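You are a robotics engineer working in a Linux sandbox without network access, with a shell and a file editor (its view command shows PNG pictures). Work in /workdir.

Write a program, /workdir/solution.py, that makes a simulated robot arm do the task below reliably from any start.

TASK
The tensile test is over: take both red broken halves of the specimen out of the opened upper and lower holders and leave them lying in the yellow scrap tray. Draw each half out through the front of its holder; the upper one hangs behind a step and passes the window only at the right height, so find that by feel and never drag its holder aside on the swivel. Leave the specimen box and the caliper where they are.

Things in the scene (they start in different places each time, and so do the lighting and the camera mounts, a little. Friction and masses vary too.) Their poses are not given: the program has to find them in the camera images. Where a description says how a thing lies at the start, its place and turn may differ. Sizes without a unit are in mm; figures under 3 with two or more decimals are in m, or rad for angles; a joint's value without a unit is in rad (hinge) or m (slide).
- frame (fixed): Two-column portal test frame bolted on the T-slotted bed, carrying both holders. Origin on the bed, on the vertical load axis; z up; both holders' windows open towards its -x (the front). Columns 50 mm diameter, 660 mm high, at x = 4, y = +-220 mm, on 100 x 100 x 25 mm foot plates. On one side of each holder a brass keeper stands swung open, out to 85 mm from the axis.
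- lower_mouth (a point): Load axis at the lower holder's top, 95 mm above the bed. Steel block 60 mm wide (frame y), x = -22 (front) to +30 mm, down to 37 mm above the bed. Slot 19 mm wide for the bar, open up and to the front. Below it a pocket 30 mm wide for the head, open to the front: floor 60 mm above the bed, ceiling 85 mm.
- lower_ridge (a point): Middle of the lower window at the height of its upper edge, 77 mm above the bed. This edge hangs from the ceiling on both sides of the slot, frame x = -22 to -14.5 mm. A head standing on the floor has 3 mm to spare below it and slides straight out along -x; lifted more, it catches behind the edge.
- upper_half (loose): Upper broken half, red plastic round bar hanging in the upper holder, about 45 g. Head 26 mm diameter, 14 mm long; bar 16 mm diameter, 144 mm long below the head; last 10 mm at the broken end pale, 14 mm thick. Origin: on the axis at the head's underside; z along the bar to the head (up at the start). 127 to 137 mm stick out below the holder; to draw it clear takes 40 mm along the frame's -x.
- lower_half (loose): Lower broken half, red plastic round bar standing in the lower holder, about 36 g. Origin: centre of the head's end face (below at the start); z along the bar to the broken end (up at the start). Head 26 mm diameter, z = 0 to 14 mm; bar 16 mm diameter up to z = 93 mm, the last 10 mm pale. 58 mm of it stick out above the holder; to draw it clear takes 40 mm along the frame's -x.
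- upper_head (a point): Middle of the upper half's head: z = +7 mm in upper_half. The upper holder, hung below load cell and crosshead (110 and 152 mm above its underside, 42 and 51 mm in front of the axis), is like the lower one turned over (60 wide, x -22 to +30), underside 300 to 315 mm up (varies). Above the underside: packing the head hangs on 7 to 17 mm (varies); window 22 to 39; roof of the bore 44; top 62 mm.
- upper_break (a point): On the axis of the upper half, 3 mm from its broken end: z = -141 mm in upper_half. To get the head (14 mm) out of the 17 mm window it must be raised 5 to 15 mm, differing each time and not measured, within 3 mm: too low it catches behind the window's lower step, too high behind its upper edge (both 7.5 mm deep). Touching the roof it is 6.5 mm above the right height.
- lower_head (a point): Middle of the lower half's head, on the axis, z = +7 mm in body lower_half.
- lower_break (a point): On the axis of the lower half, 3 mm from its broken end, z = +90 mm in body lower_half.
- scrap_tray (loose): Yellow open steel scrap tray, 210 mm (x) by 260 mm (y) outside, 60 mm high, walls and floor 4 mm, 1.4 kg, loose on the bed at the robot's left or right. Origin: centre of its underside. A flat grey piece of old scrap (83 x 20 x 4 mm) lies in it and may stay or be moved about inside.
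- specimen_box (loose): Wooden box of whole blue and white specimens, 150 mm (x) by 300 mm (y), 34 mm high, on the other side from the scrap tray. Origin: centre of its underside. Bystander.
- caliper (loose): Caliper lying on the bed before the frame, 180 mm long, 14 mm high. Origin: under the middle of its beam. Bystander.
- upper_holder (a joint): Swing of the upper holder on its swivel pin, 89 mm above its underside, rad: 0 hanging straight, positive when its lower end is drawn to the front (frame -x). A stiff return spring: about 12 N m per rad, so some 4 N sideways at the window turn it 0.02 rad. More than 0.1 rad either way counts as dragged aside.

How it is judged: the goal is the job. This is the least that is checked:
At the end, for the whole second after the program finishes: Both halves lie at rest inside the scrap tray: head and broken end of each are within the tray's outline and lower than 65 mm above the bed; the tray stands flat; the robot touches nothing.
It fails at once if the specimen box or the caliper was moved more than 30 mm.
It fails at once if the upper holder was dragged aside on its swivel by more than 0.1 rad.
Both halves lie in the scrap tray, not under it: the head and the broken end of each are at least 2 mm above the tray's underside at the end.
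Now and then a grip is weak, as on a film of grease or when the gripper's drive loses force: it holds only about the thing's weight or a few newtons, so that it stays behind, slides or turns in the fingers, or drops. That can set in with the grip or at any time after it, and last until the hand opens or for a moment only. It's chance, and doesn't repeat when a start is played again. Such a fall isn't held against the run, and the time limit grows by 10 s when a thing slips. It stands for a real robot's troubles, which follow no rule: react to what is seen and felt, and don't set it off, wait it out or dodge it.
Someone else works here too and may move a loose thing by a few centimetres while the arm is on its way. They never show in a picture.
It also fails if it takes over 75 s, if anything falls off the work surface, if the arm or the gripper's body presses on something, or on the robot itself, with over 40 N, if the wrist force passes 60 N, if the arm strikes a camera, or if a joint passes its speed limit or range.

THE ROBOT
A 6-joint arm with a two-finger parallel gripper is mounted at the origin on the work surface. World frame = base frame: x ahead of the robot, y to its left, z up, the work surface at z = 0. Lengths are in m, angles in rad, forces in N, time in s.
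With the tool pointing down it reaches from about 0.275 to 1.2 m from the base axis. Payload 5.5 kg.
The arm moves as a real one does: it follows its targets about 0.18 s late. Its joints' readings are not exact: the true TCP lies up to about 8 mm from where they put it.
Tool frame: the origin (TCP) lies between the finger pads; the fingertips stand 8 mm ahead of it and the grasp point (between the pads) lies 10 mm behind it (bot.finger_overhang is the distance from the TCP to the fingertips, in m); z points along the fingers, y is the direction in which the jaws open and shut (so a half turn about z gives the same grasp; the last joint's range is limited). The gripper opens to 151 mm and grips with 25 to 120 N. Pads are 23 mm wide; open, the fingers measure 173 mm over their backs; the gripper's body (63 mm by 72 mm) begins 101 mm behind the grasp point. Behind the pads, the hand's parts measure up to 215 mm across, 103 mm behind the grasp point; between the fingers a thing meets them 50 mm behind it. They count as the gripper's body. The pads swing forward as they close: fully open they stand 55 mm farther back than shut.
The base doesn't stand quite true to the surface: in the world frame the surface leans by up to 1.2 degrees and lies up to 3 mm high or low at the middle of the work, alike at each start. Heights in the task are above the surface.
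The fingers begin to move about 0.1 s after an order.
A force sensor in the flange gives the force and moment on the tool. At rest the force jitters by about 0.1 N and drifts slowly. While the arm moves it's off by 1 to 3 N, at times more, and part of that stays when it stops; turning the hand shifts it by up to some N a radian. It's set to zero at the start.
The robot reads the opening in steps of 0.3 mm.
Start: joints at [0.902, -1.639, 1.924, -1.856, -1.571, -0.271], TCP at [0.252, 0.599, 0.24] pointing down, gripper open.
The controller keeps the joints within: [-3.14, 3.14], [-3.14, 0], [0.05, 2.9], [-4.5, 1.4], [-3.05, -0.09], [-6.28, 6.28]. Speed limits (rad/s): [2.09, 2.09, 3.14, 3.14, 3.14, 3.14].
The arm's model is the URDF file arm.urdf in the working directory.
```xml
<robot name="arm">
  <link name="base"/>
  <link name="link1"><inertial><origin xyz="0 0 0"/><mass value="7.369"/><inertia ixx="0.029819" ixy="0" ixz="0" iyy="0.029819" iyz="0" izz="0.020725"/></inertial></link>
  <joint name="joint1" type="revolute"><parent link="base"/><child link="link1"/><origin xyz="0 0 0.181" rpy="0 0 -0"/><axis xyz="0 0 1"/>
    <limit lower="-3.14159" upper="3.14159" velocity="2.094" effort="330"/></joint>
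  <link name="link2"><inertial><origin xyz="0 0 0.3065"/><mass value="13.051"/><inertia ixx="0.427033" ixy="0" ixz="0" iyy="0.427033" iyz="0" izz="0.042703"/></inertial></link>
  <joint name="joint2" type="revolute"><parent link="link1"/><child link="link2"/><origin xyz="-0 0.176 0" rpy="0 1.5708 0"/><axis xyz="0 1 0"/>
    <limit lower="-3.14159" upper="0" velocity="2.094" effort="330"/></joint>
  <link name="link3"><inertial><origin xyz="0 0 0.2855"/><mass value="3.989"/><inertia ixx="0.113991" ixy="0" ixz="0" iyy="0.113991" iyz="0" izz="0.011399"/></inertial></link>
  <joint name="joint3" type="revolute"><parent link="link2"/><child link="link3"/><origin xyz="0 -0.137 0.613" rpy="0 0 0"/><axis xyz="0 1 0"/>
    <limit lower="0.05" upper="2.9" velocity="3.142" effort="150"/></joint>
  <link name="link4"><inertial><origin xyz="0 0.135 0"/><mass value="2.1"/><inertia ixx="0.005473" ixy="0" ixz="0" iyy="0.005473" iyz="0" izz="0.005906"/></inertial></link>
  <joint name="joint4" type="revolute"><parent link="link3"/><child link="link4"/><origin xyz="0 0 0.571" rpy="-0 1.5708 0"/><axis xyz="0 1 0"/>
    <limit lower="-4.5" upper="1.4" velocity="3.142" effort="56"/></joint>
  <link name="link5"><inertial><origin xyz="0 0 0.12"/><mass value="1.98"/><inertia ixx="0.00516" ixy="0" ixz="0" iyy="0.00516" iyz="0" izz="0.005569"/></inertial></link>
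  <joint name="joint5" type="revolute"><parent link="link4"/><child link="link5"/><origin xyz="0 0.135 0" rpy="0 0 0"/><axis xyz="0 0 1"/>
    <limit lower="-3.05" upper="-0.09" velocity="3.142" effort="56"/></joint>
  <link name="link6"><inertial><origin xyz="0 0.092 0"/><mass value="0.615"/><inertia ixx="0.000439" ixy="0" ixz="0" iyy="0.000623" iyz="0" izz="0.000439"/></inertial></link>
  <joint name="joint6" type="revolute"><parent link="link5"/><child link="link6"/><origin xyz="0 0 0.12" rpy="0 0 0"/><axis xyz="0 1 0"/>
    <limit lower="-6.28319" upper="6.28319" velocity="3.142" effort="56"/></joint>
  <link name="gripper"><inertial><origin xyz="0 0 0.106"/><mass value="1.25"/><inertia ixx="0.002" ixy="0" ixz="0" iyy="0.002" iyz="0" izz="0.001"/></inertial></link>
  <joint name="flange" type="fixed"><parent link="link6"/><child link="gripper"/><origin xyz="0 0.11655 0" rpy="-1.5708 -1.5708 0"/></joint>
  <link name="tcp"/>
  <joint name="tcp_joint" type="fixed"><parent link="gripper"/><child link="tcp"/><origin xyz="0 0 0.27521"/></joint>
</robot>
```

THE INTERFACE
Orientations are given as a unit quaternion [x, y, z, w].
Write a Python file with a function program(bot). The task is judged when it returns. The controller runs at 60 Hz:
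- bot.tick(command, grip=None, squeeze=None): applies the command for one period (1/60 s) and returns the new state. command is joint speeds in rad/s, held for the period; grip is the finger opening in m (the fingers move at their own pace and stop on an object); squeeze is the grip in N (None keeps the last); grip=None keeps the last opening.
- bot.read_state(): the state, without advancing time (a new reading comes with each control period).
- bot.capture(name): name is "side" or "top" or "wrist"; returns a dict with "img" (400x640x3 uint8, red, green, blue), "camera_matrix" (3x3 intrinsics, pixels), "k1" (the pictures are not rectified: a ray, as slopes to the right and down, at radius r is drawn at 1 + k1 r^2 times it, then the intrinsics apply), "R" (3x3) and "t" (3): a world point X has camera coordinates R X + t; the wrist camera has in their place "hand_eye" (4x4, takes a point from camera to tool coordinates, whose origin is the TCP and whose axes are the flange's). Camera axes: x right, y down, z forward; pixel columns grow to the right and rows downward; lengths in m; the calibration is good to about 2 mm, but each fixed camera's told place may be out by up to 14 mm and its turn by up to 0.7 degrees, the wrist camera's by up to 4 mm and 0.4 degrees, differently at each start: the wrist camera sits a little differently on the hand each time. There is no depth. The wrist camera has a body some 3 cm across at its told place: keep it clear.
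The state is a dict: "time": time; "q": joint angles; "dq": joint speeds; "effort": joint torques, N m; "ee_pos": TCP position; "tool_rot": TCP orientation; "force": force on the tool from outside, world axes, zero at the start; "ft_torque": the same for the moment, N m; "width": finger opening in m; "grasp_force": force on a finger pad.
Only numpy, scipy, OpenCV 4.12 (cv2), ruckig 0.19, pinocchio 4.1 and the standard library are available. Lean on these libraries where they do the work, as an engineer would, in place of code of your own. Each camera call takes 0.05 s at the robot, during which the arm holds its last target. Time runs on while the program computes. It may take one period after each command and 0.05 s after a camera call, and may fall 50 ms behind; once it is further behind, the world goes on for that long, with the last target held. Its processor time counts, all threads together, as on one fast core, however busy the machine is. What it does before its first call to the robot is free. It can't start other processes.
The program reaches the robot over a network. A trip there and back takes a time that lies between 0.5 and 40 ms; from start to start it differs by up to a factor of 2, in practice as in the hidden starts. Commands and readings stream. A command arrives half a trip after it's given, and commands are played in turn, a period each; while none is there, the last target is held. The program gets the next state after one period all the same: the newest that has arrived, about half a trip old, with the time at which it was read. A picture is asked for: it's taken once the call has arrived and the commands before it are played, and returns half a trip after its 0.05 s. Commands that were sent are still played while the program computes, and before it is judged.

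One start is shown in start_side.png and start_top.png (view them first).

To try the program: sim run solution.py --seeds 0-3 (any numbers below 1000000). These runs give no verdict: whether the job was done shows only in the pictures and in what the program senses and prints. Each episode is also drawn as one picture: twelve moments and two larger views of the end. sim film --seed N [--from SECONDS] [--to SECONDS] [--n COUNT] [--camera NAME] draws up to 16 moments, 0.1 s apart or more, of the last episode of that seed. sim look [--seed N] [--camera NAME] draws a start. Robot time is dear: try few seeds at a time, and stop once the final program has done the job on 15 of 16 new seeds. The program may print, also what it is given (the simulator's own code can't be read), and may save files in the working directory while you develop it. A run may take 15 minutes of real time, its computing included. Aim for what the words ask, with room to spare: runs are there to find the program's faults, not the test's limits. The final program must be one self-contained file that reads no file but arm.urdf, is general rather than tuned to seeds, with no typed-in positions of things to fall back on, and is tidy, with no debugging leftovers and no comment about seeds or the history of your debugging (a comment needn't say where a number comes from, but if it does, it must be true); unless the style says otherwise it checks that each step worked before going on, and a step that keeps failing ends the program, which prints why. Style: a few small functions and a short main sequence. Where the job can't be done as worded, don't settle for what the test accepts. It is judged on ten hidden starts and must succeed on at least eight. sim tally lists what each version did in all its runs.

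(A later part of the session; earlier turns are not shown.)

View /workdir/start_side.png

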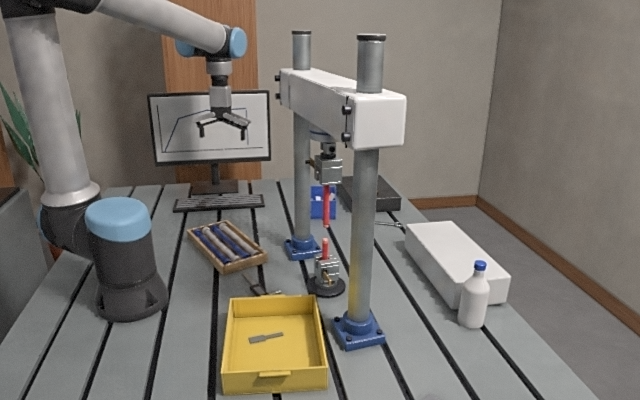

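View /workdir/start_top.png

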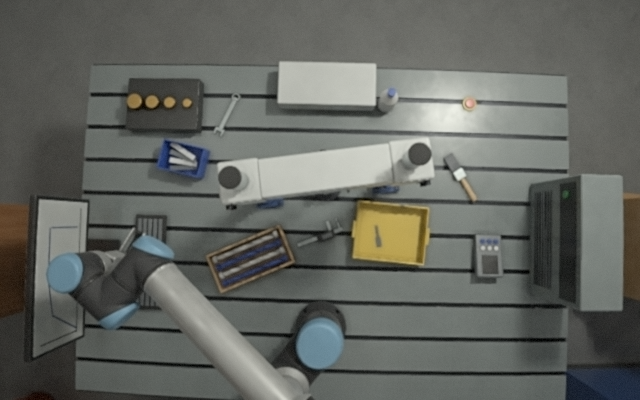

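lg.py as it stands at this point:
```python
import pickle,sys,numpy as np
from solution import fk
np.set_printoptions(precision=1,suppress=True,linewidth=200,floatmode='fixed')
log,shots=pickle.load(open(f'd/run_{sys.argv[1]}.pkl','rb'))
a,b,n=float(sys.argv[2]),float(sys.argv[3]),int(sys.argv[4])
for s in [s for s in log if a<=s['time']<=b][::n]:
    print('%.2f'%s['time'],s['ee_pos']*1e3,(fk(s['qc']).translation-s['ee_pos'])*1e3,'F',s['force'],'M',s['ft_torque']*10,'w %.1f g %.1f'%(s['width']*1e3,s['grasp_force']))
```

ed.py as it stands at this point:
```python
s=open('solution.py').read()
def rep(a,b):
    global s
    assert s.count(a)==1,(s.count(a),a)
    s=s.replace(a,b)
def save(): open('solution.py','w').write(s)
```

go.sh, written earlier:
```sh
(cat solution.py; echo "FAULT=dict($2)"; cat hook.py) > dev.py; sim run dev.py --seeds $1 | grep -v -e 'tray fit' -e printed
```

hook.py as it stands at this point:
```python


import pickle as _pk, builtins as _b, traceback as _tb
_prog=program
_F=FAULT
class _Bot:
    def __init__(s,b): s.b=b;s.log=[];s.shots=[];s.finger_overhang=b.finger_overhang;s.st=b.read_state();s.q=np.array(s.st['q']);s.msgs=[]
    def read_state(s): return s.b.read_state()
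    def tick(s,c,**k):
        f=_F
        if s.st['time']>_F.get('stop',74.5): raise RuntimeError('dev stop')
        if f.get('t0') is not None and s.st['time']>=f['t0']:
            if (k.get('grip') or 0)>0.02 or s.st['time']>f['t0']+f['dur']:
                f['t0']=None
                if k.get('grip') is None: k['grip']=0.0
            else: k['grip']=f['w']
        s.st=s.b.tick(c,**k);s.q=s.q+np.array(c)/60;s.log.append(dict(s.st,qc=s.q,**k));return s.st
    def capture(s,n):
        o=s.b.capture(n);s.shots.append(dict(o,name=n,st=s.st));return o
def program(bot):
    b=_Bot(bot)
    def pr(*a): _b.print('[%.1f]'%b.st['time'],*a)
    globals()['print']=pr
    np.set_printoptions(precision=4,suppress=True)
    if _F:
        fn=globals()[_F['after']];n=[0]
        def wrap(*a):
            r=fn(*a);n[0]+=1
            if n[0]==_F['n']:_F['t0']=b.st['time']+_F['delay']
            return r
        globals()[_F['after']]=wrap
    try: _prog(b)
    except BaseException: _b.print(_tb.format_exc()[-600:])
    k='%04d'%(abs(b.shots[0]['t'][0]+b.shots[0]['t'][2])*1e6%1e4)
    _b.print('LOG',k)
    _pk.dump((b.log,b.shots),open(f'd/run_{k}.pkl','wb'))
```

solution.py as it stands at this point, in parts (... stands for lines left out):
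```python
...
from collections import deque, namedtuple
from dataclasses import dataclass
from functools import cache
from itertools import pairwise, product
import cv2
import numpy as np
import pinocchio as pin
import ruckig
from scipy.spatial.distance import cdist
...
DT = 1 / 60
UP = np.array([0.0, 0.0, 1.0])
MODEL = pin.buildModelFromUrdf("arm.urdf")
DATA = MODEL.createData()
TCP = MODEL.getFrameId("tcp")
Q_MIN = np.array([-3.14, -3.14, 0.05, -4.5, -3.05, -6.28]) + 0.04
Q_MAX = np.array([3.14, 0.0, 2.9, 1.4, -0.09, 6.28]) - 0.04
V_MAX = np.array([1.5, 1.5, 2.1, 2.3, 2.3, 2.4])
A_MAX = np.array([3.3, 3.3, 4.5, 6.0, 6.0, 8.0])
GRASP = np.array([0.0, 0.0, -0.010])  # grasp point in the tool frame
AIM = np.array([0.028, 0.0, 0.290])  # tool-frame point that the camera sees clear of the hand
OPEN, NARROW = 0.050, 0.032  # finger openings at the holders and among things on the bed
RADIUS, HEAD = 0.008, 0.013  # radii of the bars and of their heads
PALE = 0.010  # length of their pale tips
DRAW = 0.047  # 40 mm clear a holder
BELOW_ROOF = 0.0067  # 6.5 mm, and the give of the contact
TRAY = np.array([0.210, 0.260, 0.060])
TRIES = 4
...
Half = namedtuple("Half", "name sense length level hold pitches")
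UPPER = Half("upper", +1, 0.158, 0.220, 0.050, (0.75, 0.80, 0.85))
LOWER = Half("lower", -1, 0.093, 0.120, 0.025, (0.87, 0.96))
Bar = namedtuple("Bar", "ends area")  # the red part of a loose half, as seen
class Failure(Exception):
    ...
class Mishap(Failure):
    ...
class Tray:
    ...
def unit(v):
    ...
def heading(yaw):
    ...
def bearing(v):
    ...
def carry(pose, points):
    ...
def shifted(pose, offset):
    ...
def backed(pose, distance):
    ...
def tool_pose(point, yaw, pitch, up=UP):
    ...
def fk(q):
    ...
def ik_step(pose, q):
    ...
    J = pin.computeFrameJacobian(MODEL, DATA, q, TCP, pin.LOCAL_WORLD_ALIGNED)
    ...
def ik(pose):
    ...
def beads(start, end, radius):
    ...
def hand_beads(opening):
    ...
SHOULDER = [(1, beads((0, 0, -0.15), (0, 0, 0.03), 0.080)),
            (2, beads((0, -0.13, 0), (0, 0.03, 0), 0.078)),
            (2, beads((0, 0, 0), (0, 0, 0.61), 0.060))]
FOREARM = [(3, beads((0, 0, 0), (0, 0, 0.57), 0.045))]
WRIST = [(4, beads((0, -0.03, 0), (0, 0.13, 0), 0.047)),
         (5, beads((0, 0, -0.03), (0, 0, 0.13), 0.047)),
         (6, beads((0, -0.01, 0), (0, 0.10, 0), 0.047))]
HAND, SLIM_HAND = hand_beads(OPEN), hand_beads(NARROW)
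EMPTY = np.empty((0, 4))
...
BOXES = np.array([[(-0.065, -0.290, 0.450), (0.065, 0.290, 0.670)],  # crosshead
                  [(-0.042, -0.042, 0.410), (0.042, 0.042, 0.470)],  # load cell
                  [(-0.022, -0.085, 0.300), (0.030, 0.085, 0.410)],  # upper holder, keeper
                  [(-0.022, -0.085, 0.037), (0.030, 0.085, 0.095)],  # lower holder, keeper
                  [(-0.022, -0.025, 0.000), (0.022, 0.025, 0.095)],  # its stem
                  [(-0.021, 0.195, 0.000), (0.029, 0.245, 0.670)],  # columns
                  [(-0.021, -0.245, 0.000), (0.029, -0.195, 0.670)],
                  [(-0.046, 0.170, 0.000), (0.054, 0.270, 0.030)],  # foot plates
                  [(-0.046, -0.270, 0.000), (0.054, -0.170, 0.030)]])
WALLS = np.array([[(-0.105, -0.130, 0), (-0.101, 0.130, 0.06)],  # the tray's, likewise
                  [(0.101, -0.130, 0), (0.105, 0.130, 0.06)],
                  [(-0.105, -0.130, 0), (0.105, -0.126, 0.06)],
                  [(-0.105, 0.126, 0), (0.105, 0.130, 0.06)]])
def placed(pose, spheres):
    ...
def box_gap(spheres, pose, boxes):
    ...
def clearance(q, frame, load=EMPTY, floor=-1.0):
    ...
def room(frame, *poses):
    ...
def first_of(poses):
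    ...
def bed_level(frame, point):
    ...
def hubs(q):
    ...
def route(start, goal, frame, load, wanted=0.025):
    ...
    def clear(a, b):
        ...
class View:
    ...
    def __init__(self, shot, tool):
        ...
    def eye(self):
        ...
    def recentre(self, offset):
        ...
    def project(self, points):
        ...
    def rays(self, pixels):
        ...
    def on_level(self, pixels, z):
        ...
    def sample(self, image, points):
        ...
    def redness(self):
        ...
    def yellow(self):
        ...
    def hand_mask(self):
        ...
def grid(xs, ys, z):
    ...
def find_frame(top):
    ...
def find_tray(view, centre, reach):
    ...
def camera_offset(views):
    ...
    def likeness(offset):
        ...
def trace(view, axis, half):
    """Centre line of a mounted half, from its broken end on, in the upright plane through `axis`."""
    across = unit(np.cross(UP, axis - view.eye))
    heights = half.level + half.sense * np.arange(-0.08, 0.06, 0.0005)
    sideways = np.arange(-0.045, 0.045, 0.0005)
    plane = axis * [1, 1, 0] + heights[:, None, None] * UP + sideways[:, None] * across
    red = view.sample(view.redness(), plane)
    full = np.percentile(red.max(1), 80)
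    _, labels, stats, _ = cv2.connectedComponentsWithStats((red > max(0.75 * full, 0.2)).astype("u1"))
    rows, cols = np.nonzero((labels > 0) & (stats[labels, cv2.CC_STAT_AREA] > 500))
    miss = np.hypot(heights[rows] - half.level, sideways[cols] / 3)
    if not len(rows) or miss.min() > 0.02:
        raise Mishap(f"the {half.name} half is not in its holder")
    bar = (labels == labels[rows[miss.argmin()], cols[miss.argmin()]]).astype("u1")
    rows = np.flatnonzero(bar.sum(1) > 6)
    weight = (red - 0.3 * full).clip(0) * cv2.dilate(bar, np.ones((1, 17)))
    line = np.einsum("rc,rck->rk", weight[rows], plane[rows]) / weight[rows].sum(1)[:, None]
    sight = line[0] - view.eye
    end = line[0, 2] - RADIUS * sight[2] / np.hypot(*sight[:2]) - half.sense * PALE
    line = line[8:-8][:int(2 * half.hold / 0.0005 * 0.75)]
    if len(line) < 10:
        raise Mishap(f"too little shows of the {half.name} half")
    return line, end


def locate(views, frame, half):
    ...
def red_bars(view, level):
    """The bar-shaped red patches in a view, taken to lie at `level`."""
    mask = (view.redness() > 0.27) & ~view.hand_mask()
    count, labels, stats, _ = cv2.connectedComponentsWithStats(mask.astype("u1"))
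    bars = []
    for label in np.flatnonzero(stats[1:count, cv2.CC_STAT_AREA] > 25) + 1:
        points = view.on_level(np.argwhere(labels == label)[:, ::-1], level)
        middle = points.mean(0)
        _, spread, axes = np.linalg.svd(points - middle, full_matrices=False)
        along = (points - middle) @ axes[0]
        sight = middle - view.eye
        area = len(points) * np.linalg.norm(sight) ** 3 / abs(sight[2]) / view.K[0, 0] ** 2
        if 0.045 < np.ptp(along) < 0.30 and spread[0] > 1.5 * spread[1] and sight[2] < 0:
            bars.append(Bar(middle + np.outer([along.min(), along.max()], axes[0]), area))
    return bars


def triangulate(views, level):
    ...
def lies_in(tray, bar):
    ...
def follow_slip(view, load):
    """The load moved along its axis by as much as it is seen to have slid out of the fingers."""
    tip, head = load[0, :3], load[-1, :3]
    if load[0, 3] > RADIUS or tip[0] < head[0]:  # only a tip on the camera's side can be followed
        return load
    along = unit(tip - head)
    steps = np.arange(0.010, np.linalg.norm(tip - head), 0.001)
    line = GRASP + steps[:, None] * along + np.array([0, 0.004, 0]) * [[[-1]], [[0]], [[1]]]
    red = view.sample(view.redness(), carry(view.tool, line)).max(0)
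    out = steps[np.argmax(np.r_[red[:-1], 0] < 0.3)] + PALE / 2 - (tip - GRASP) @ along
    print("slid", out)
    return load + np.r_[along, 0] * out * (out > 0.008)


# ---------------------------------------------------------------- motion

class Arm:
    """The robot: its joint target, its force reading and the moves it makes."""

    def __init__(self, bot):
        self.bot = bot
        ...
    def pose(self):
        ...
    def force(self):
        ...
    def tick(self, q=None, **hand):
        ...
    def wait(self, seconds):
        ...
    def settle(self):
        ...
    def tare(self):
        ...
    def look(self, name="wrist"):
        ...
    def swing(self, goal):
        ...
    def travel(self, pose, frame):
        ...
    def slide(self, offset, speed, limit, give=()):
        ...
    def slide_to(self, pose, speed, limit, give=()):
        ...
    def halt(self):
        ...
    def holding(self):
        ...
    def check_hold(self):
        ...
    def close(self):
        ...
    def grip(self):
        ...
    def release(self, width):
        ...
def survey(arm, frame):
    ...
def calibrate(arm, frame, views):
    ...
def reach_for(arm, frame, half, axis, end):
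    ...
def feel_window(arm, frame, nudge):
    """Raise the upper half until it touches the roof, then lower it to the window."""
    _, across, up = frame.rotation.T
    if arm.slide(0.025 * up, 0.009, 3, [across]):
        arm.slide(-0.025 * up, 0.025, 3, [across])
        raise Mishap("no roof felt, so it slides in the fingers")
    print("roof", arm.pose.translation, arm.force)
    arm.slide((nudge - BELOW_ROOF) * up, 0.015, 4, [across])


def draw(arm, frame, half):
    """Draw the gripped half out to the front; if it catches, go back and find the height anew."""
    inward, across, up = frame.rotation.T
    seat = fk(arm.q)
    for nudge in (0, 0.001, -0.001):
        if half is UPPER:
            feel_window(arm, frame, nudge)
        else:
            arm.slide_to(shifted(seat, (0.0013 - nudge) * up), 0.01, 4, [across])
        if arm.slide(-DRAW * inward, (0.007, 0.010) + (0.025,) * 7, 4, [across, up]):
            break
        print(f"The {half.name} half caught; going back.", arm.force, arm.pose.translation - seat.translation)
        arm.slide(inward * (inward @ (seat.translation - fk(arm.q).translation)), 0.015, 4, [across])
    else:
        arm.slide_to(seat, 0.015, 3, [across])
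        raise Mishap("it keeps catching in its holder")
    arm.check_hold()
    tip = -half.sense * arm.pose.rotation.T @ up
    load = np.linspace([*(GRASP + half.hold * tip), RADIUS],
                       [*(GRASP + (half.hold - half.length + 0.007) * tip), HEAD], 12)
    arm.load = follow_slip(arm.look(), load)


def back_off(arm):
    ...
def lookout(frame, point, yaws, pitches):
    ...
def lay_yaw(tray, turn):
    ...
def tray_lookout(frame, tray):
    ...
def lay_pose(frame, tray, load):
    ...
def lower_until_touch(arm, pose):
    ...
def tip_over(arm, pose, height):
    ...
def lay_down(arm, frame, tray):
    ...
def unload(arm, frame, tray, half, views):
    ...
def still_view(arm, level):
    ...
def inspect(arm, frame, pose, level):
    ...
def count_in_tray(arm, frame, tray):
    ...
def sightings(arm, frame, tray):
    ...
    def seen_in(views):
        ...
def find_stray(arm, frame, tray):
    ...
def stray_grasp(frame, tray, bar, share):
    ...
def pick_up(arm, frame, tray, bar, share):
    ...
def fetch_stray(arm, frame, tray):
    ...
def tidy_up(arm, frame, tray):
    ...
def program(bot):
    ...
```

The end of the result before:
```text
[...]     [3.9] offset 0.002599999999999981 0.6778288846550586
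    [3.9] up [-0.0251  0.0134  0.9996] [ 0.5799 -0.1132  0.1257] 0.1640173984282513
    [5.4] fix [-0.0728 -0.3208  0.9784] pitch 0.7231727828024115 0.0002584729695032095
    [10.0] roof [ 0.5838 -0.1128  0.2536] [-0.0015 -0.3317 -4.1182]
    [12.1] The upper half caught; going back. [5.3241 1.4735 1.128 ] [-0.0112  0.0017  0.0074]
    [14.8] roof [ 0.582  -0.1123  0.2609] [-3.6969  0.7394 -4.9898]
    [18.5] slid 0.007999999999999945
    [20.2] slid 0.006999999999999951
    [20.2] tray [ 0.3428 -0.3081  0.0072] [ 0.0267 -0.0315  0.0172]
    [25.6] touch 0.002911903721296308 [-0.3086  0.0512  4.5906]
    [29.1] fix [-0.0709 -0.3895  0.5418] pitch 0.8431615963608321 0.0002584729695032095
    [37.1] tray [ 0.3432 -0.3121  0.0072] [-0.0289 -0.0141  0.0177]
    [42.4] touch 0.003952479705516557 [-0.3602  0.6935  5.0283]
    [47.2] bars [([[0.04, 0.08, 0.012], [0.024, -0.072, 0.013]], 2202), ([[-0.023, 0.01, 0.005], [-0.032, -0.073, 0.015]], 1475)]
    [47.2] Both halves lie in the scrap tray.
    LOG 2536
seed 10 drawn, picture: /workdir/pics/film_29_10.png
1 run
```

```bash
cd /workdir; python3 lg.py 2536 10 15.6 5; python3 - <<'E'
import pickle,cv2,numpy as np
from solution import *
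r=[]
for k,I in (('3302',(3,4,5,8,9,-3,-2,-1)),('5671',(5,8,-1,4))):
    log,shots=pickle.load(open(f'd/run_{k}.pkl','rb'))
    for i in I:
        v=View(shots[i],fk(shots[i]['st']['q']));m=v.img[...,::-1].copy()
        for mask,c in ((v.yellow(),(255,0,0)),(v.redness()>.27,(0,255,0))):
            cv2.drawContours(m,cv2.findContours(mask.astype('u1'),cv2.RETR_LIST,1)[0],-1,c)
        r.append(m)
cv2.imwrite('pics/m.png',np.vstack([np.hstack(r[i:i+3]) for i in range(0,12,3)]))
E
```

View /workdir/pics/m.png

```text
10.00 [ 583.9 -112.9  253.6] [-0.0  0.0  1.7] F [ 2.0 -2.6 -2.8] M [ 4.8 34.5 -1.1] w 13.0 g 54.9
10.08 [ 583.6 -112.7  253.7] [ 0.2 -0.1 -0.2] F [ 2.5 -3.1 -6.1] M [ 5.2 41.3 -2.5] w 13.0 g 55.0
10.17 [ 583.7 -112.7  253.6] [ 0.2 -0.1 -1.0] F [ 2.3 -2.9 -2.0] M [ 4.5 30.4 -1.4] w 13.0 g 55.3
10.25 [ 583.8 -112.8  253.4] [ 0.1 -0.1 -2.1] F [ 2.2 -2.7  0.2] M [ 4.1 25.3 -0.9] w 13.0 g 55.5
10.33 [ 583.9 -112.8  252.6] [ 0.1 -0.0 -2.5] F [ 2.2 -2.5  0.1] M [ 4.2 25.4 -1.0] w 13.0 g 55.5
10.42 [ 583.9 -112.8  251.5] [ 0.1 -0.1 -2.6] F [ 2.2 -2.1  0.1] M [ 4.2 25.5 -0.8] w 13.0 g 55.5
10.50 [ 583.9 -112.8  250.3] [ 0.1 -0.1 -2.7] F [ 2.2 -2.3 -0.2] M [ 4.1 25.4 -0.8] w 13.0 g 55.5
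10.58 [ 583.9 -112.9  249.1] [ 0.1 -0.1 -2.1] F [ 2.5 -2.3  0.0] M [ 4.2 25.6 -1.0] w 13.0 g 55.5
10.67 [ 584.0 -112.9  248.0] [ 0.1 -0.0 -1.1] F [ 2.0 -2.6  0.4] M [ 4.6 25.7 -0.9] w 13.0 g 55.5
10.75 [ 584.0 -112.9  247.3] [ 0.0 -0.0 -0.4] F [ 2.5 -2.7  1.0] M [ 4.6 25.7 -1.0] w 13.0 g 55.5
10.83 [ 584.0 -112.9  247.0] [-0.0 -0.0 -0.1] F [ 2.5 -2.6  1.0] M [ 4.6 25.6 -0.9] w 13.0 g 55.5
10.92 [ 584.0 -112.9  246.9] [-0.6  0.1 -0.0] F [ 2.4 -2.8  1.4] M [ 4.5 25.5 -1.0] w 13.6 g 42.4
11.00 [ 583.8 -112.9  246.9] [-1.0  0.2 -0.0] F [ 2.0 -3.0  2.0] M [ 3.0 24.0 -2.6] w 16.2 g 0.1
11.08 [ 583.4 -112.8  246.9] [-1.3  0.2 -0.0] F [ 2.4 -2.8  1.3] M [ 4.3 24.3 -1.0] w 16.2 g 0.0
11.17 [ 582.8 -112.7  246.9] [-1.4  0.2 -0.0] F [ 2.8 -2.2  1.3] M [ 4.1 24.4 -1.1] w 16.2 g 0.0
11.25 [ 582.2 -112.7  246.9] [-1.5  0.2 -0.1] F [ 2.3 -2.5  0.6] M [ 3.9 24.3 -1.0] w 16.2 g 0.0
11.33 [ 581.6 -112.6  246.9] [-1.5  0.2 -0.1] F [ 2.7 -2.7  0.8] M [ 4.1 24.4 -1.1] w 16.2 g 0.0
11.42 [ 580.9 -112.5  246.8] [-1.6  0.2 -0.1] F [ 2.7 -2.6  0.7] M [ 4.1 24.5 -1.2] w 16.2 g 0.0
11.50 [ 580.3 -112.4  247.2] [-1.8  0.3 -0.4] F [ 3.1 -3.0  3.0] M [ 3.3 19.2 -1.0] w 12.7 g 55.6
11.58 [ 579.6 -112.3  247.2] [-1.9  0.3 -0.4] F [ 3.6 -2.9  2.7] M [ 3.1 18.7 -1.3] w 12.7 g 55.7
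11.67 [ 578.8 -112.2  247.2] [-2.2  0.4 -0.4] F [ 3.2 -2.2  2.6] M [ 3.1 18.8 -1.0] w 12.7 g 55.7
11.75 [ 577.9 -112.1  247.2] [-2.6  0.4 -0.4] F [ 3.1 -2.5  2.8] M [ 3.0 18.4 -1.0] w 12.7 g 55.7
11.83 [ 576.9 -112.0  247.2] [-3.1  0.5 -0.5] F [ 3.1 -2.5  2.8] M [ 3.0 18.4 -1.0] w 12.7 g 55.7
11.92 [ 575.6 -111.8  247.2] [-3.7  0.6 -0.4] F [ 2.9 -2.4  2.7] M [ 3.0 18.2 -0.9] w 12.7 g 55.7
12.00 [ 574.1 -111.5  247.2] [-4.3  0.7 -0.5] F [ 5.5 -2.1  2.3] M [ 4.1 16.2  1.4] w 12.7 g 55.4
12.08 [ 572.3 -111.1  247.2] [ 1.2 -0.2 -0.0] F [ 9.1 -0.2  2.3] M [ 7.0 11.0  6.7] w 12.7 g 55.1
12.17 [ 572.0 -111.0  247.2] [ 2.2 -0.4 -0.1] F [ 8.2 -0.6  1.2] M [ 7.7 15.9  6.8] w 12.7 g 55.3
12.25 [ 573.0 -111.2  247.3] [ 2.4 -0.4 -0.1] F [ 5.0 -1.1  1.2] M [ 7.3 20.2  4.8] w 12.7 g 55.7
12.33 [ 574.0 -111.3  247.2] [ 2.6 -0.4  0.0] F [ 3.1 -2.4  0.3] M [ 5.6 24.1  1.4] w 12.7 g 55.8
12.42 [ 575.1 -111.5  247.2] [ 2.7 -0.4  0.1] F [ 2.7 -3.2  1.3] M [ 4.4 24.7 -1.1] w 12.7 g 55.9
12.50 [ 576.4 -111.7  247.2] [ 2.7 -0.4  0.1] F [ 2.1 -2.6  1.1] M [ 4.3 24.8 -0.9] w 12.7 g 55.9
12.58 [ 577.6 -111.8  247.3] [ 2.8 -0.4  0.1] F [ 2.0 -2.3  0.5] M [ 4.2 24.9 -0.8] w 12.7 g 55.9
12.67 [ 578.8 -112.0  247.3] [ 2.8 -0.4  0.1] F [ 2.5 -2.3  0.1] M [ 4.2 25.2 -1.0] w 12.7 g 55.9
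12.75 [ 580.0 -112.2  247.3] [ 2.8 -0.4  0.1] F [ 2.3 -2.5  1.1] M [ 4.4 25.3 -0.8] w 12.7 g 55.9
12.83 [ 581.3 -112.4  247.4] [ 2.6 -0.4  0.1] F [ 2.0 -2.6  0.5] M [ 4.3 25.4 -1.0] w 12.7 g 55.9
12.92 [ 582.4 -112.6  247.4] [ 1.6 -0.2  0.1] F [-1.5 -1.8  2.0] M [ 5.1 29.4 -0.6] w 12.7 g 56.7
13.00 [ 583.3 -112.7  247.4] [-0.7  0.1  0.1] F [-5.2 -1.2  2.8] M [ 5.7 32.3 -0.1] w 12.7 g 57.3
13.08 [ 583.2 -112.7  247.4] [-0.5  0.1  0.8] F [-4.2 -1.3  2.5] M [ 5.1 31.2 -0.8] w 12.7 g 56.9
13.17 [ 582.8 -112.6  247.5] [-0.2  0.0  1.5] F [-2.4 -1.8  0.0] M [ 5.5 35.7 -1.3] w 12.7 g 56.5
13.25 [ 582.6 -112.5  247.8] [ 0.0 -0.0  2.0] F [-1.5 -1.8 -0.5] M [ 5.8 35.3 -0.9] w 12.7 g 56.2
13.33 [ 582.5 -112.5  248.5] [ 0.1 -0.0  2.0] F [-1.5 -1.9 -0.9] M [ 5.6 34.7 -0.9] w 12.7 g 56.2
13.42 [ 582.4 -112.5  249.2] [ 0.1 -0.1  2.1] F [-1.2 -1.9 -1.2] M [ 5.4 34.6 -1.0] w 12.7 g 56.2
13.50 [ 582.4 -112.5  249.9] [ 0.1 -0.0  2.1] F [-1.0 -1.7 -0.8] M [ 5.4 34.8 -1.0] w 12.7 g 56.2
13.58 [ 582.4 -112.5  250.7] [ 0.1 -0.0  2.1] F [-1.2 -2.0 -0.8] M [ 5.5 35.0 -1.0] w 12.7 g 56.2
13.67 [ 582.4 -112.5  251.4] [ 0.1 -0.0  2.1] F [-1.5 -2.0 -0.8] M [ 5.7 35.0 -1.0] w 12.7 g 56.2
13.75 [ 582.4 -112.4  252.2] [ 0.1 -0.1  2.1] F [-1.3 -1.5 -0.8] M [ 5.5 35.1 -1.0] w 12.7 g 56.2
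13.83 [ 582.3 -112.5  252.9] [ 0.1 -0.0  2.1] F [-1.1 -2.2 -0.5] M [ 6.0 35.3 -1.0] w 12.7 g 56.2
13.92 [ 582.3 -112.4  253.7] [ 0.1 -0.0  2.1] F [-1.0 -2.0 -0.7] M [ 5.8 35.5 -1.0] w 12.7 g 56.2
14.00 [ 582.3 -112.4  254.4] [ 0.1 -0.0  2.1] F [-1.0 -1.9 -0.8] M [ 5.8 35.5 -1.1] w 12.7 g 56.2
14.08 [ 582.3 -112.4  255.1] [ 0.1 -0.0  2.1] F [-1.3 -2.0 -1.1] M [ 5.6 35.6 -1.0] w 12.7 g 56.2
14.17 [ 582.3 -112.4  255.9] [ 0.1 -0.0  2.1] F [-1.4 -1.9 -1.0] M [ 5.5 35.8 -1.1] w 12.7 g 56.2
14.25 [ 582.2 -112.4  256.6] [ 0.1 -0.0  2.1] F [-1.2 -1.7 -1.2] M [ 5.5 36.0 -1.0] w 12.7 g 56.2
14.33 [ 582.2 -112.4  257.4] [ 0.1 -0.0  2.1] F [-2.0 -1.1 -1.0] M [ 5.4 36.0 -0.8] w 12.7 g 56.2
14.42 [ 582.2 -112.4  258.1] [ 0.1 -0.0  2.1] F [-2.2 -1.7 -1.5] M [ 5.5 36.0 -0.9] w 12.7 g 56.2
14.50 [ 582.2 -112.4  258.9] [ 0.1 -0.0  2.1] F [-1.9 -2.1 -1.3] M [ 5.7 36.3 -0.9] w 12.7 g 56.3
14.58 [ 582.1 -112.4  259.6] [ 0.2 -0.0  2.1] F [-1.6 -2.0 -1.2] M [ 5.7 36.5 -1.0] w 12.7 g 56.3
14.67 [ 582.1 -112.3  260.4] [ 0.1 -0.1  2.1] F [-1.9 -1.7 -1.5] M [ 5.6 36.8 -1.1] w 12.7 g 56.3
14.75 [ 582.0 -112.3  260.9] [ 0.0 -0.0 -0.0] F [-1.7 -1.6 -4.7] M [ 5.9 45.4 -1.8] w 12.7 g 56.0
14.83 [ 581.8 -112.2  260.9] [ 0.3 -0.1 -0.5] F [-0.2 -2.2 -5.0] M [ 4.9 43.7 -2.7] w 12.7 g 55.8
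14.92 [ 581.9 -112.3  260.8] [ 0.2 -0.1 -1.4] F [-1.0 -1.6 -1.1] M [ 5.0 32.8 -0.9] w 12.7 g 56.2
15.00 [ 582.1 -112.3  260.4] [ 0.1 -0.0 -2.3] F [-1.3 -1.4  0.4] M [ 4.7 30.3 -0.8] w 12.7 g 56.5
15.08 [ 582.1 -112.3  259.4] [ 0.1 -0.0 -2.6] F [-1.1 -1.8  0.8] M [ 4.8 30.5 -1.0] w 12.7 g 56.4
15.17 [ 582.1 -112.3  258.3] [ 0.1 -0.0 -2.6] F [-0.7 -1.9  0.7] M [ 4.8 30.3 -1.1] w 12.7 g 56.4
15.25 [ 582.1 -112.4  257.1] [ 0.1 -0.0 -1.9] F [-1.3 -1.4  1.0] M [ 5.0 29.9 -0.9] w 12.7 g 56.4
15.33 [ 582.1 -112.4  256.0] [ 0.1 -0.0 -0.8] F [-0.7 -1.9  0.9] M [ 5.0 30.0 -0.9] w 12.7 g 56.4
15.42 [ 582.2 -112.4  255.5] [ 0.1 -0.0 -0.3] F [-0.7 -1.7  0.8] M [ 4.9 30.0 -0.9] w 12.7 g 56.4
15.50 [ 582.2 -112.4  255.2] [-0.1  0.0 -0.0] F [-0.8 -1.8  0.8] M [ 4.9 29.7 -1.0] w 12.7 g 56.4
15.58 [ 582.1 -112.4  255.1] [-0.7  0.1  0.0] F [-0.6 -2.3  0.7] M [ 4.7 29.3 -1.3] w 12.7 g 56.3
```

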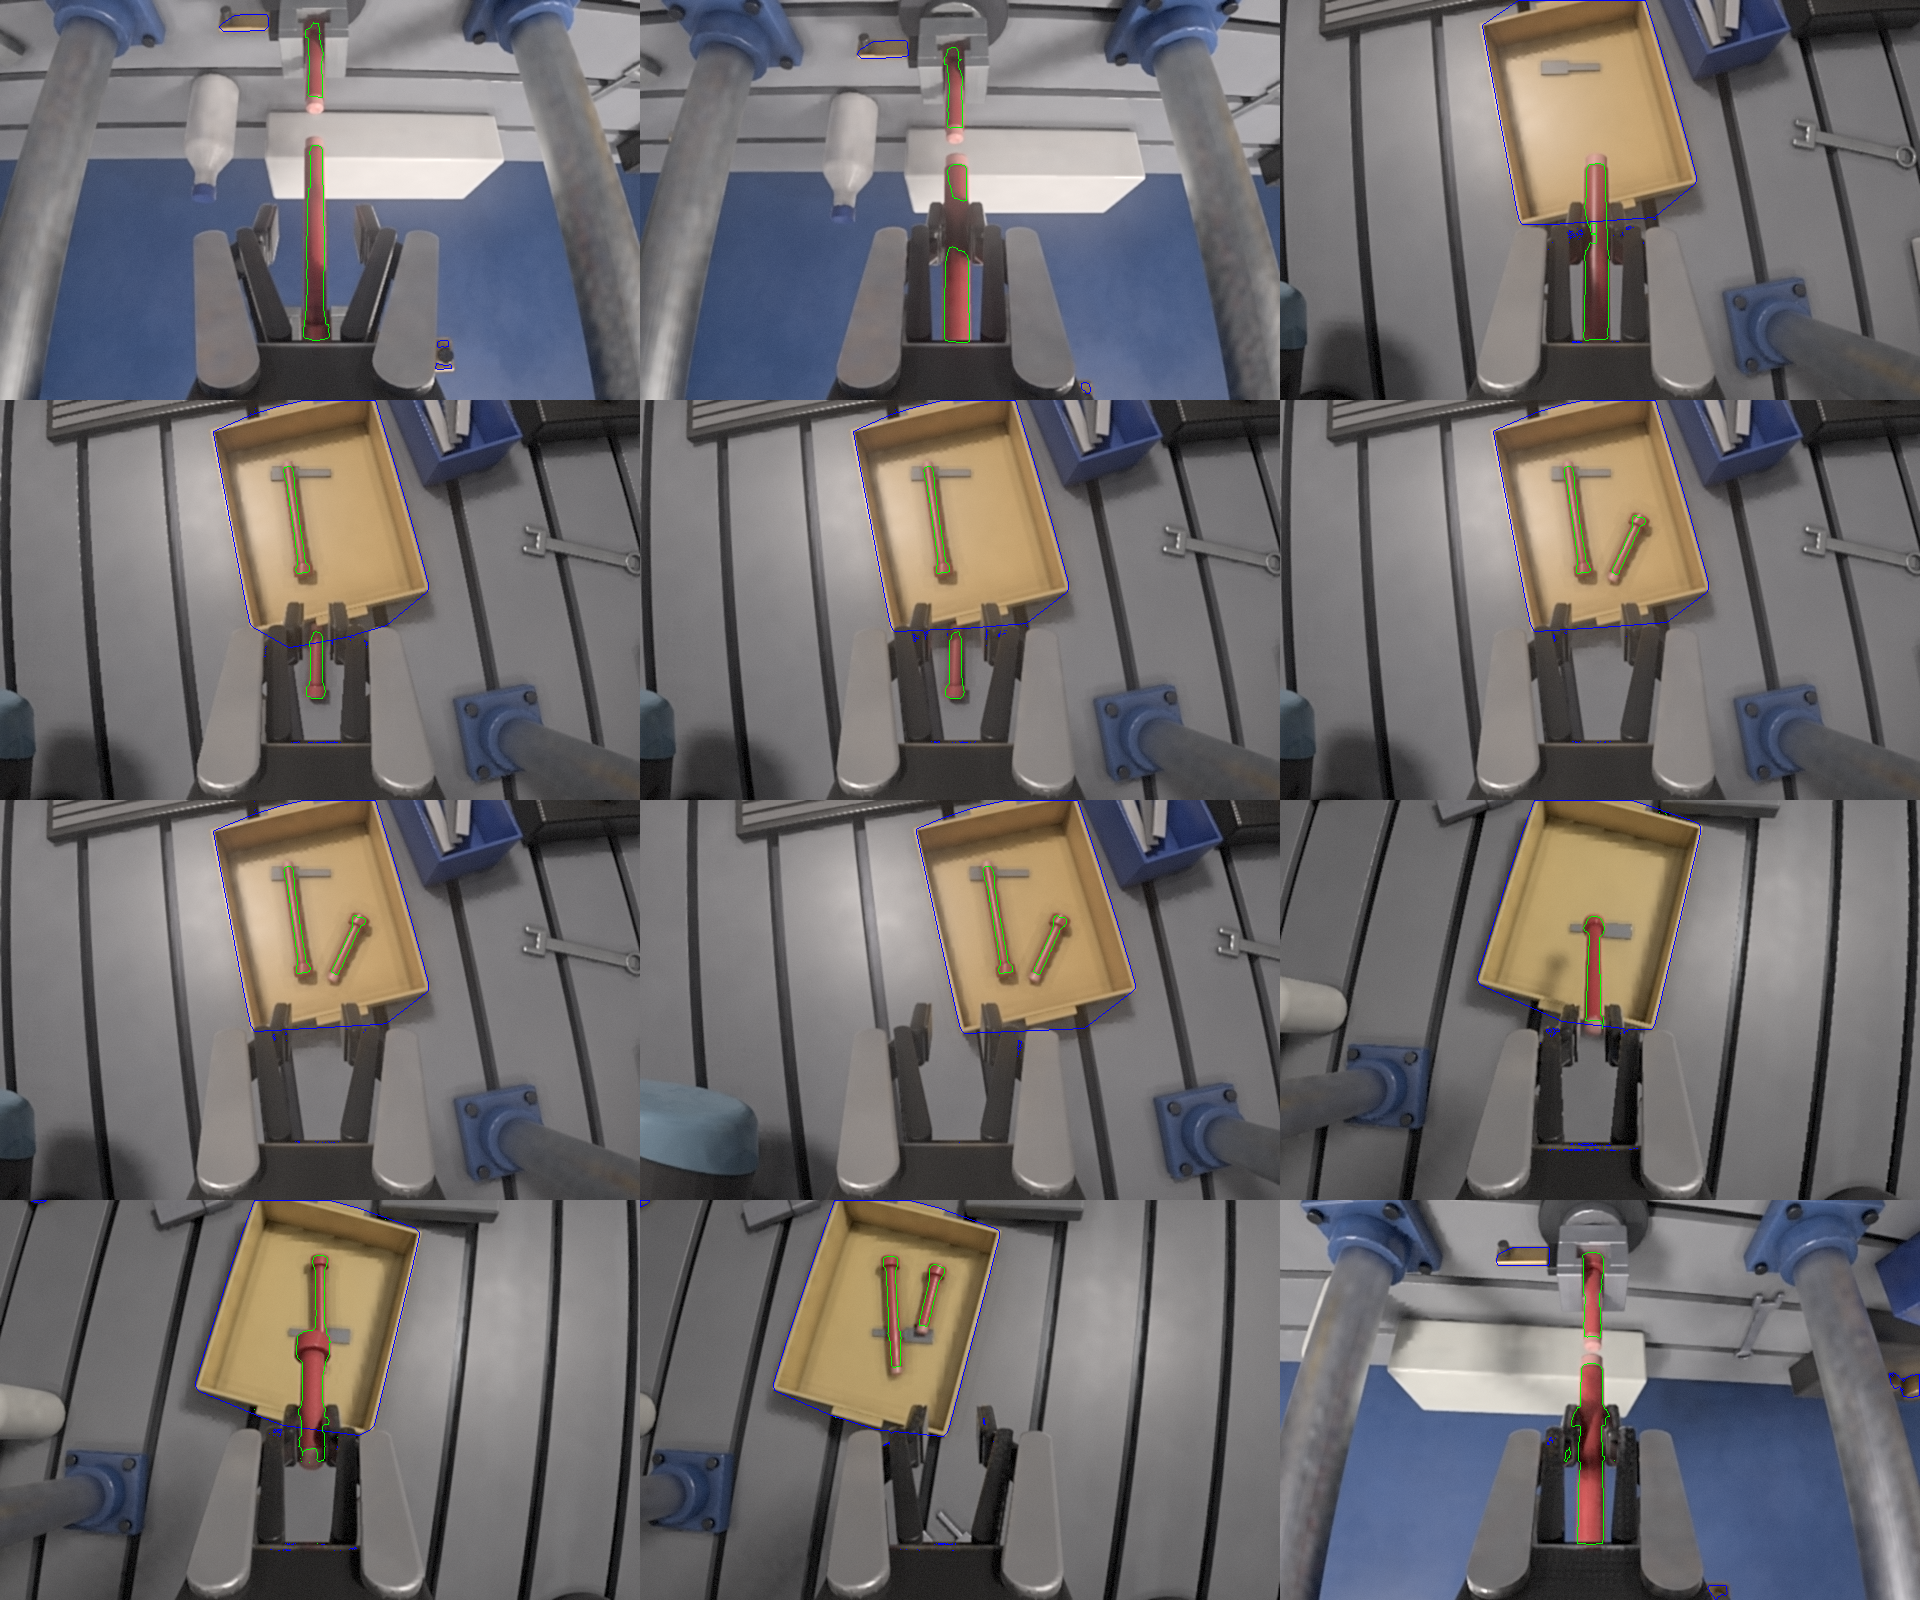

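```bash
cd /workdir; python3 - <<'E'
import ed
from ed import rep,save
rep('''    _, labels, stats, _ = cv2.connectedComponentsWithStats((red > max(0.75 * full, 0.2)).astype("u1"))
''','''    mask = (red > max(0.75 * full, 0.15)).astype("u1")  # leaves the pale tips out
    mask = cv2.morphologyEx(mask, cv2.MORPH_CLOSE, np.ones((17, 1)))  # bridges shadows
    _, labels, stats, _ = cv2.connectedComponentsWithStats(mask)
''')
rep('''    mask = (view.redness() > 0.27) & ~view.hand_mask()
    count, labels, stats, _ = cv2.connectedComponentsWithStats(mask.astype("u1"))
''','''    red = view.redness() * ~view.hand_mask()
    _, labels, stats, _ = cv2.connectedComponentsWithStats((red > 0.18).astype("u1"))
''')
rep("stats[1:count,","stats[1:,")
rep('''        points = view.on_level(np.argwhere(labels == label)[:, ::-1], level)
''','''        pixels = np.argwhere(labels == label)
        values = red[tuple(pixels.T)]
        full = np.percentile(values, 90)
        points = view.on_level(pixels[values > 0.6 * full, ::-1], level)
''')
rep('''        if 0.045 < np.ptp(along) < 0.30 and spread[0] > 1.5 * spread[1] and sight[2] < 0:
''','''        shaped = 0.045 < np.ptp(along) < 0.30 and spread[0] > 1.5 * spread[1]
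        if shaped and full > 0.24 and sight[2] < 0:
''')
a=ed.s.index('    along = unit(tip - head)');b=ed.s.index('# ---------------------------------------------------------------- motion')
ed.s=ed.s[:a]+'''    along = unit(tip - head)
    steps = np.arange(-0.025, 0.095, 0.001)
    line = tip + steps[:, None] * along + np.array([0, 0.004, 0]) * [[[-1]], [[0]], [[1]]]
    red = view.sample(view.redness(), carry(view.tool, line)).max(0)
    out = steps[np.argmax(np.r_[red[:-1], 0] < max(0.7 * red[:10].mean(), 0.2))] + PALE / 2
    print("slid", out)
    return load + np.r_[along, 0] * out * (out > 0.008)


'''+ed.s[b:]
rep('''    _, across, up = frame.rotation.T
    if arm.slide(0.025 * up, 0.009, 3, [across]):''','''    inward, across, up = frame.rotation.T
    if arm.slide(0.025 * up, 0.009, 3, [across, inward]):''')
rep("0.015, 4, [across])\n\n\ndef draw","0.015, 4, [across, inward])\n\n\ndef draw")
save()
h=open('hook.py').read()
h=h.replace("            else: k['grip']=f['w']","""            else:
                if 'g' in f and s.st['time']>f['t0']+.3: f['w']+=1.2e-6*np.clip(s.st['grasp_force']-f['g'],-3,3)
                k['grip']=f['w']""")
open('hook.py','w').write(h)
E
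cat > v5.py <<'E'
import pickle,glob
import solution as S
from solution import *
S.print=lambda *a:None
for f in glob.glob('d/run_*'):
    log,shots=pickle.load(open(f,'rb'));V=[View(s,fk(s['st']['q'])) for s in shots]
    F=find_frame(V[0]);e=[round(locate(V[1:3],F,h)[1],4) for h in (UPPER,LOWER)]
    print(f,np.array(e),[[(round(np.linalg.norm(b.ends[0]-b.ends[1])*1e3),round(b.area*1e6)) for b in red_bars(v,.015)] for v in V[-2:]+[v for v in V if not v.on_hand]])
E
python3 v5.py;  sh go.sh 11 "after='lay_pose',n=1,delay=0,dur=99,w=.01588,g=.7"; sh go.sh 12 "after='lay_pose',n=2,delay=0,dur=2.5,w=.01588,g=.55"
```

```text
d/run_7203.pkl [0.1941 0.1627] [[(156, 2486), (92, 1617)], [(158, 2527), (92, 1780)], []]
d/run_7636.pkl [0.1876 0.1658] [[(98, 1666), (151, 2530)], [(89, 1735), (152, 2622)], []]
d/run_7673.pkl [0.1847 0.1562] [[(74, 1864), (153, 2938)], [(176, 4131)], [], [(145, 3402)], [(150, 4106), (78, 990)], [], [(150, 3839), (76, 1025)]]
d/run_2808.pkl [0.1892 0.1599] [[(156, 2640), (92, 1850)], [(154, 2748), (94, 2003)], []]
d/run_3302.pkl [0.1927 0.1624] [[(154, 2238), (92, 1252)], [(154, 2237), (94, 1379)], [], [(83, 2013)], [(88, 928), (93, 2041)]]
d/run_4736.pkl [0.184  0.1639] [[(91, 1805), (151, 2434)], [(90, 1756), (151, 2585)], []]
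d/run_5671.pkl [0.1862 0.1626] [[(157, 2445), (89, 1462)], [(158, 2554), (89, 1487)], []]
d/run_2364.pkl [0.1801 0.1657] [[(155, 2681), (88, 1495)], [(154, 2588), (88, 1643)], [], [(67, 1150), (69, 665)], [(89, 943), (148, 4732)]]
d/run_2536.pkl [0.1954 0.164 ] [[(154, 2196), (89, 1471)], [(153, 2170), (89, 1523)], []]
d/run_0442.pkl [0.1897 0.1649] [[(154, 2142), (93, 1451)], [(154, 2192), (94, 1618)], [(52, 881)]]
seed 11: ran (74.07 s, 0.33 s of it while the program computed)
  peaks (forces smoothed over 0.04 s; joint_speed as a share of its limit): {'wrist_N': 22.89, 'joint_speed': 0.76}
    /workdir/dev.py:393: RuntimeWarning: invalid value encountered in divide
      line = np.einsum("rc,rck->rk", weight[rows], plane[rows]) / weight[rows].sum(1)[:, None]
    [0.1] frame [0.587  0.0145 0.    ] -0.12266865550445671 tray [ 0.2794 -0.3298  0.    ]
    [3.9] offset -0.0016000000000000111 0.751020233492803
    [3.9] up [-0.0237  0.0042  0.9997] [0.6107 0.0064 0.1267] 0.16480666975271277
    [5.4] fix [-0.0365 -0.1288  0.8491] pitch 0.725935069959846 3.0660414690686366e-05
    [10.4] roof [0.6149 0.0059 0.2451] [ 0.8322 -0.286  -4.4747]
    [14.2] slid 0.0010000000000000174
    [16.8] slid 0.0010000000000000174
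    [16.8] tray [ 0.2949 -0.3355  0.0053] [ 0.0333 -0.0315  0.0172]
    [19.1] touch 0.08259641218047906 [-0.1141 -0.1401  2.528 ]
    [19.1] It touched down early, so it may hang askew; tipping it over.
    [27.5] fix [-0.0795 -0.5419  0.5268] pitch 0.8459348738542666 3.0660414690686366e-05
    [35.7] tray [ 0.2945 -0.3394  0.0053] [-0.029  -0.014   0.0177]
    [41.0] touch 0.004443584848614821 [0.4311 0.9336 3.9149]
    [45.8] bars [([[0.03, 0.02, 0.013], [0.043, -0.121, 0.069]], 3275), ([[-0.027, 0.009, 0.005], [-0.037, -0.077, 0.014]], 1528)]
    [46.1] sighting [ 0.3242 -0.4113  0.0238]
    [49.4] stray Bar(ends=array([[ 0.3285, -0.4669,  0.0754],
           [ 0.3297, -0.325 ,  0.0207]]), area=np.float64(0.0024810708185354115))
    [57.5] pick at [-0.      0.      0.0001]
    [61.0] tray [ 0.2945 -0.3394  0.0053] [ 0.0307 -0.0021  0.016 ]
    [67.1] touch 0.0033226715273688076 [-0.9689  2.4966  6.662 ]
    [72.7] bars [([[0.009, 0.073, 0.009], [0.053, -0.073, 0.015]], 2518), ([[-0.027, 0.007, 0.005], [-0.037, -0.077, 0.015]], 1538)]
    [72.7] Both halves lie in the scrap tray.
    LOG 5163
seed 11 drawn, picture: /workdir/pics/film_30_11.png
1 run
seed 12: ran (43.03 s, 0.22 s of it while the program computed)
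  peaks (forces smoothed over 0.04 s; joint_speed as a share of its limit): {'wrist_N': 42.5, 'joint_speed': 0.76}
    [0.1] frame [0.5646 0.1662 0.    ] 0.19873067254123566 tray [0.3319 0.3746 0.    ]
    [3.8] offset 0.0001999999999999849 0.5174151825794427
    [3.8] up [-0.0385  0.0143  0.9992] [0.5789 0.1498 0.1198] 0.15822263907804968
    [5.3] fix [-0.0368  0.2728 -0.5195] pitch 0.7148734042540724 0.0007571801299042225
    [10.1] roof [0.581  0.1533 0.2476] [-0.0737 -0.0867 -4.9708]
    [13.9] slid 0.0010000000000000174
    [15.5] slid 0.0010000000000000174
    [15.5] tray [ 0.3319  0.3746 -0.0076] [-0.0251  0.0312  0.0172]
    [20.5] touch 0.007656513463365305 [-2.548  -2.3018  8.7279]
    [24.5] fix [-0.1233  0.4792  0.7292] pitch 0.8348178485836772 0.0007571801299042225
    [32.5] tray [ 0.3319  0.3746 -0.0076] [0.0283 0.0141 0.0177]
    [35.2] touch 0.05242926605891433 [-2.7032 -3.3691 17.6924]
    [35.2] It touched down early, so it may hang askew; tipping it over.
    [41.7] bars [([[-0.044, -0.084, 0.026], [-0.02, 0.068, 0.019]], 2263), ([[0.023, -0.033, 0.024], [0.033, 0.051, 0.027]], 1547)]
    [41.7] Both halves lie in the scrap tray.
    LOG 7280
seed 12 drawn, picture: /workdir/pics/film_31_12.png
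1 run
/workdir/solution.py:393: RuntimeWarning: invalid value encountered in divide
  line = np.einsum("rc,rck->rk", weight[rows], plane[rows]) / weight[rows].sum(1)[:, None]
```

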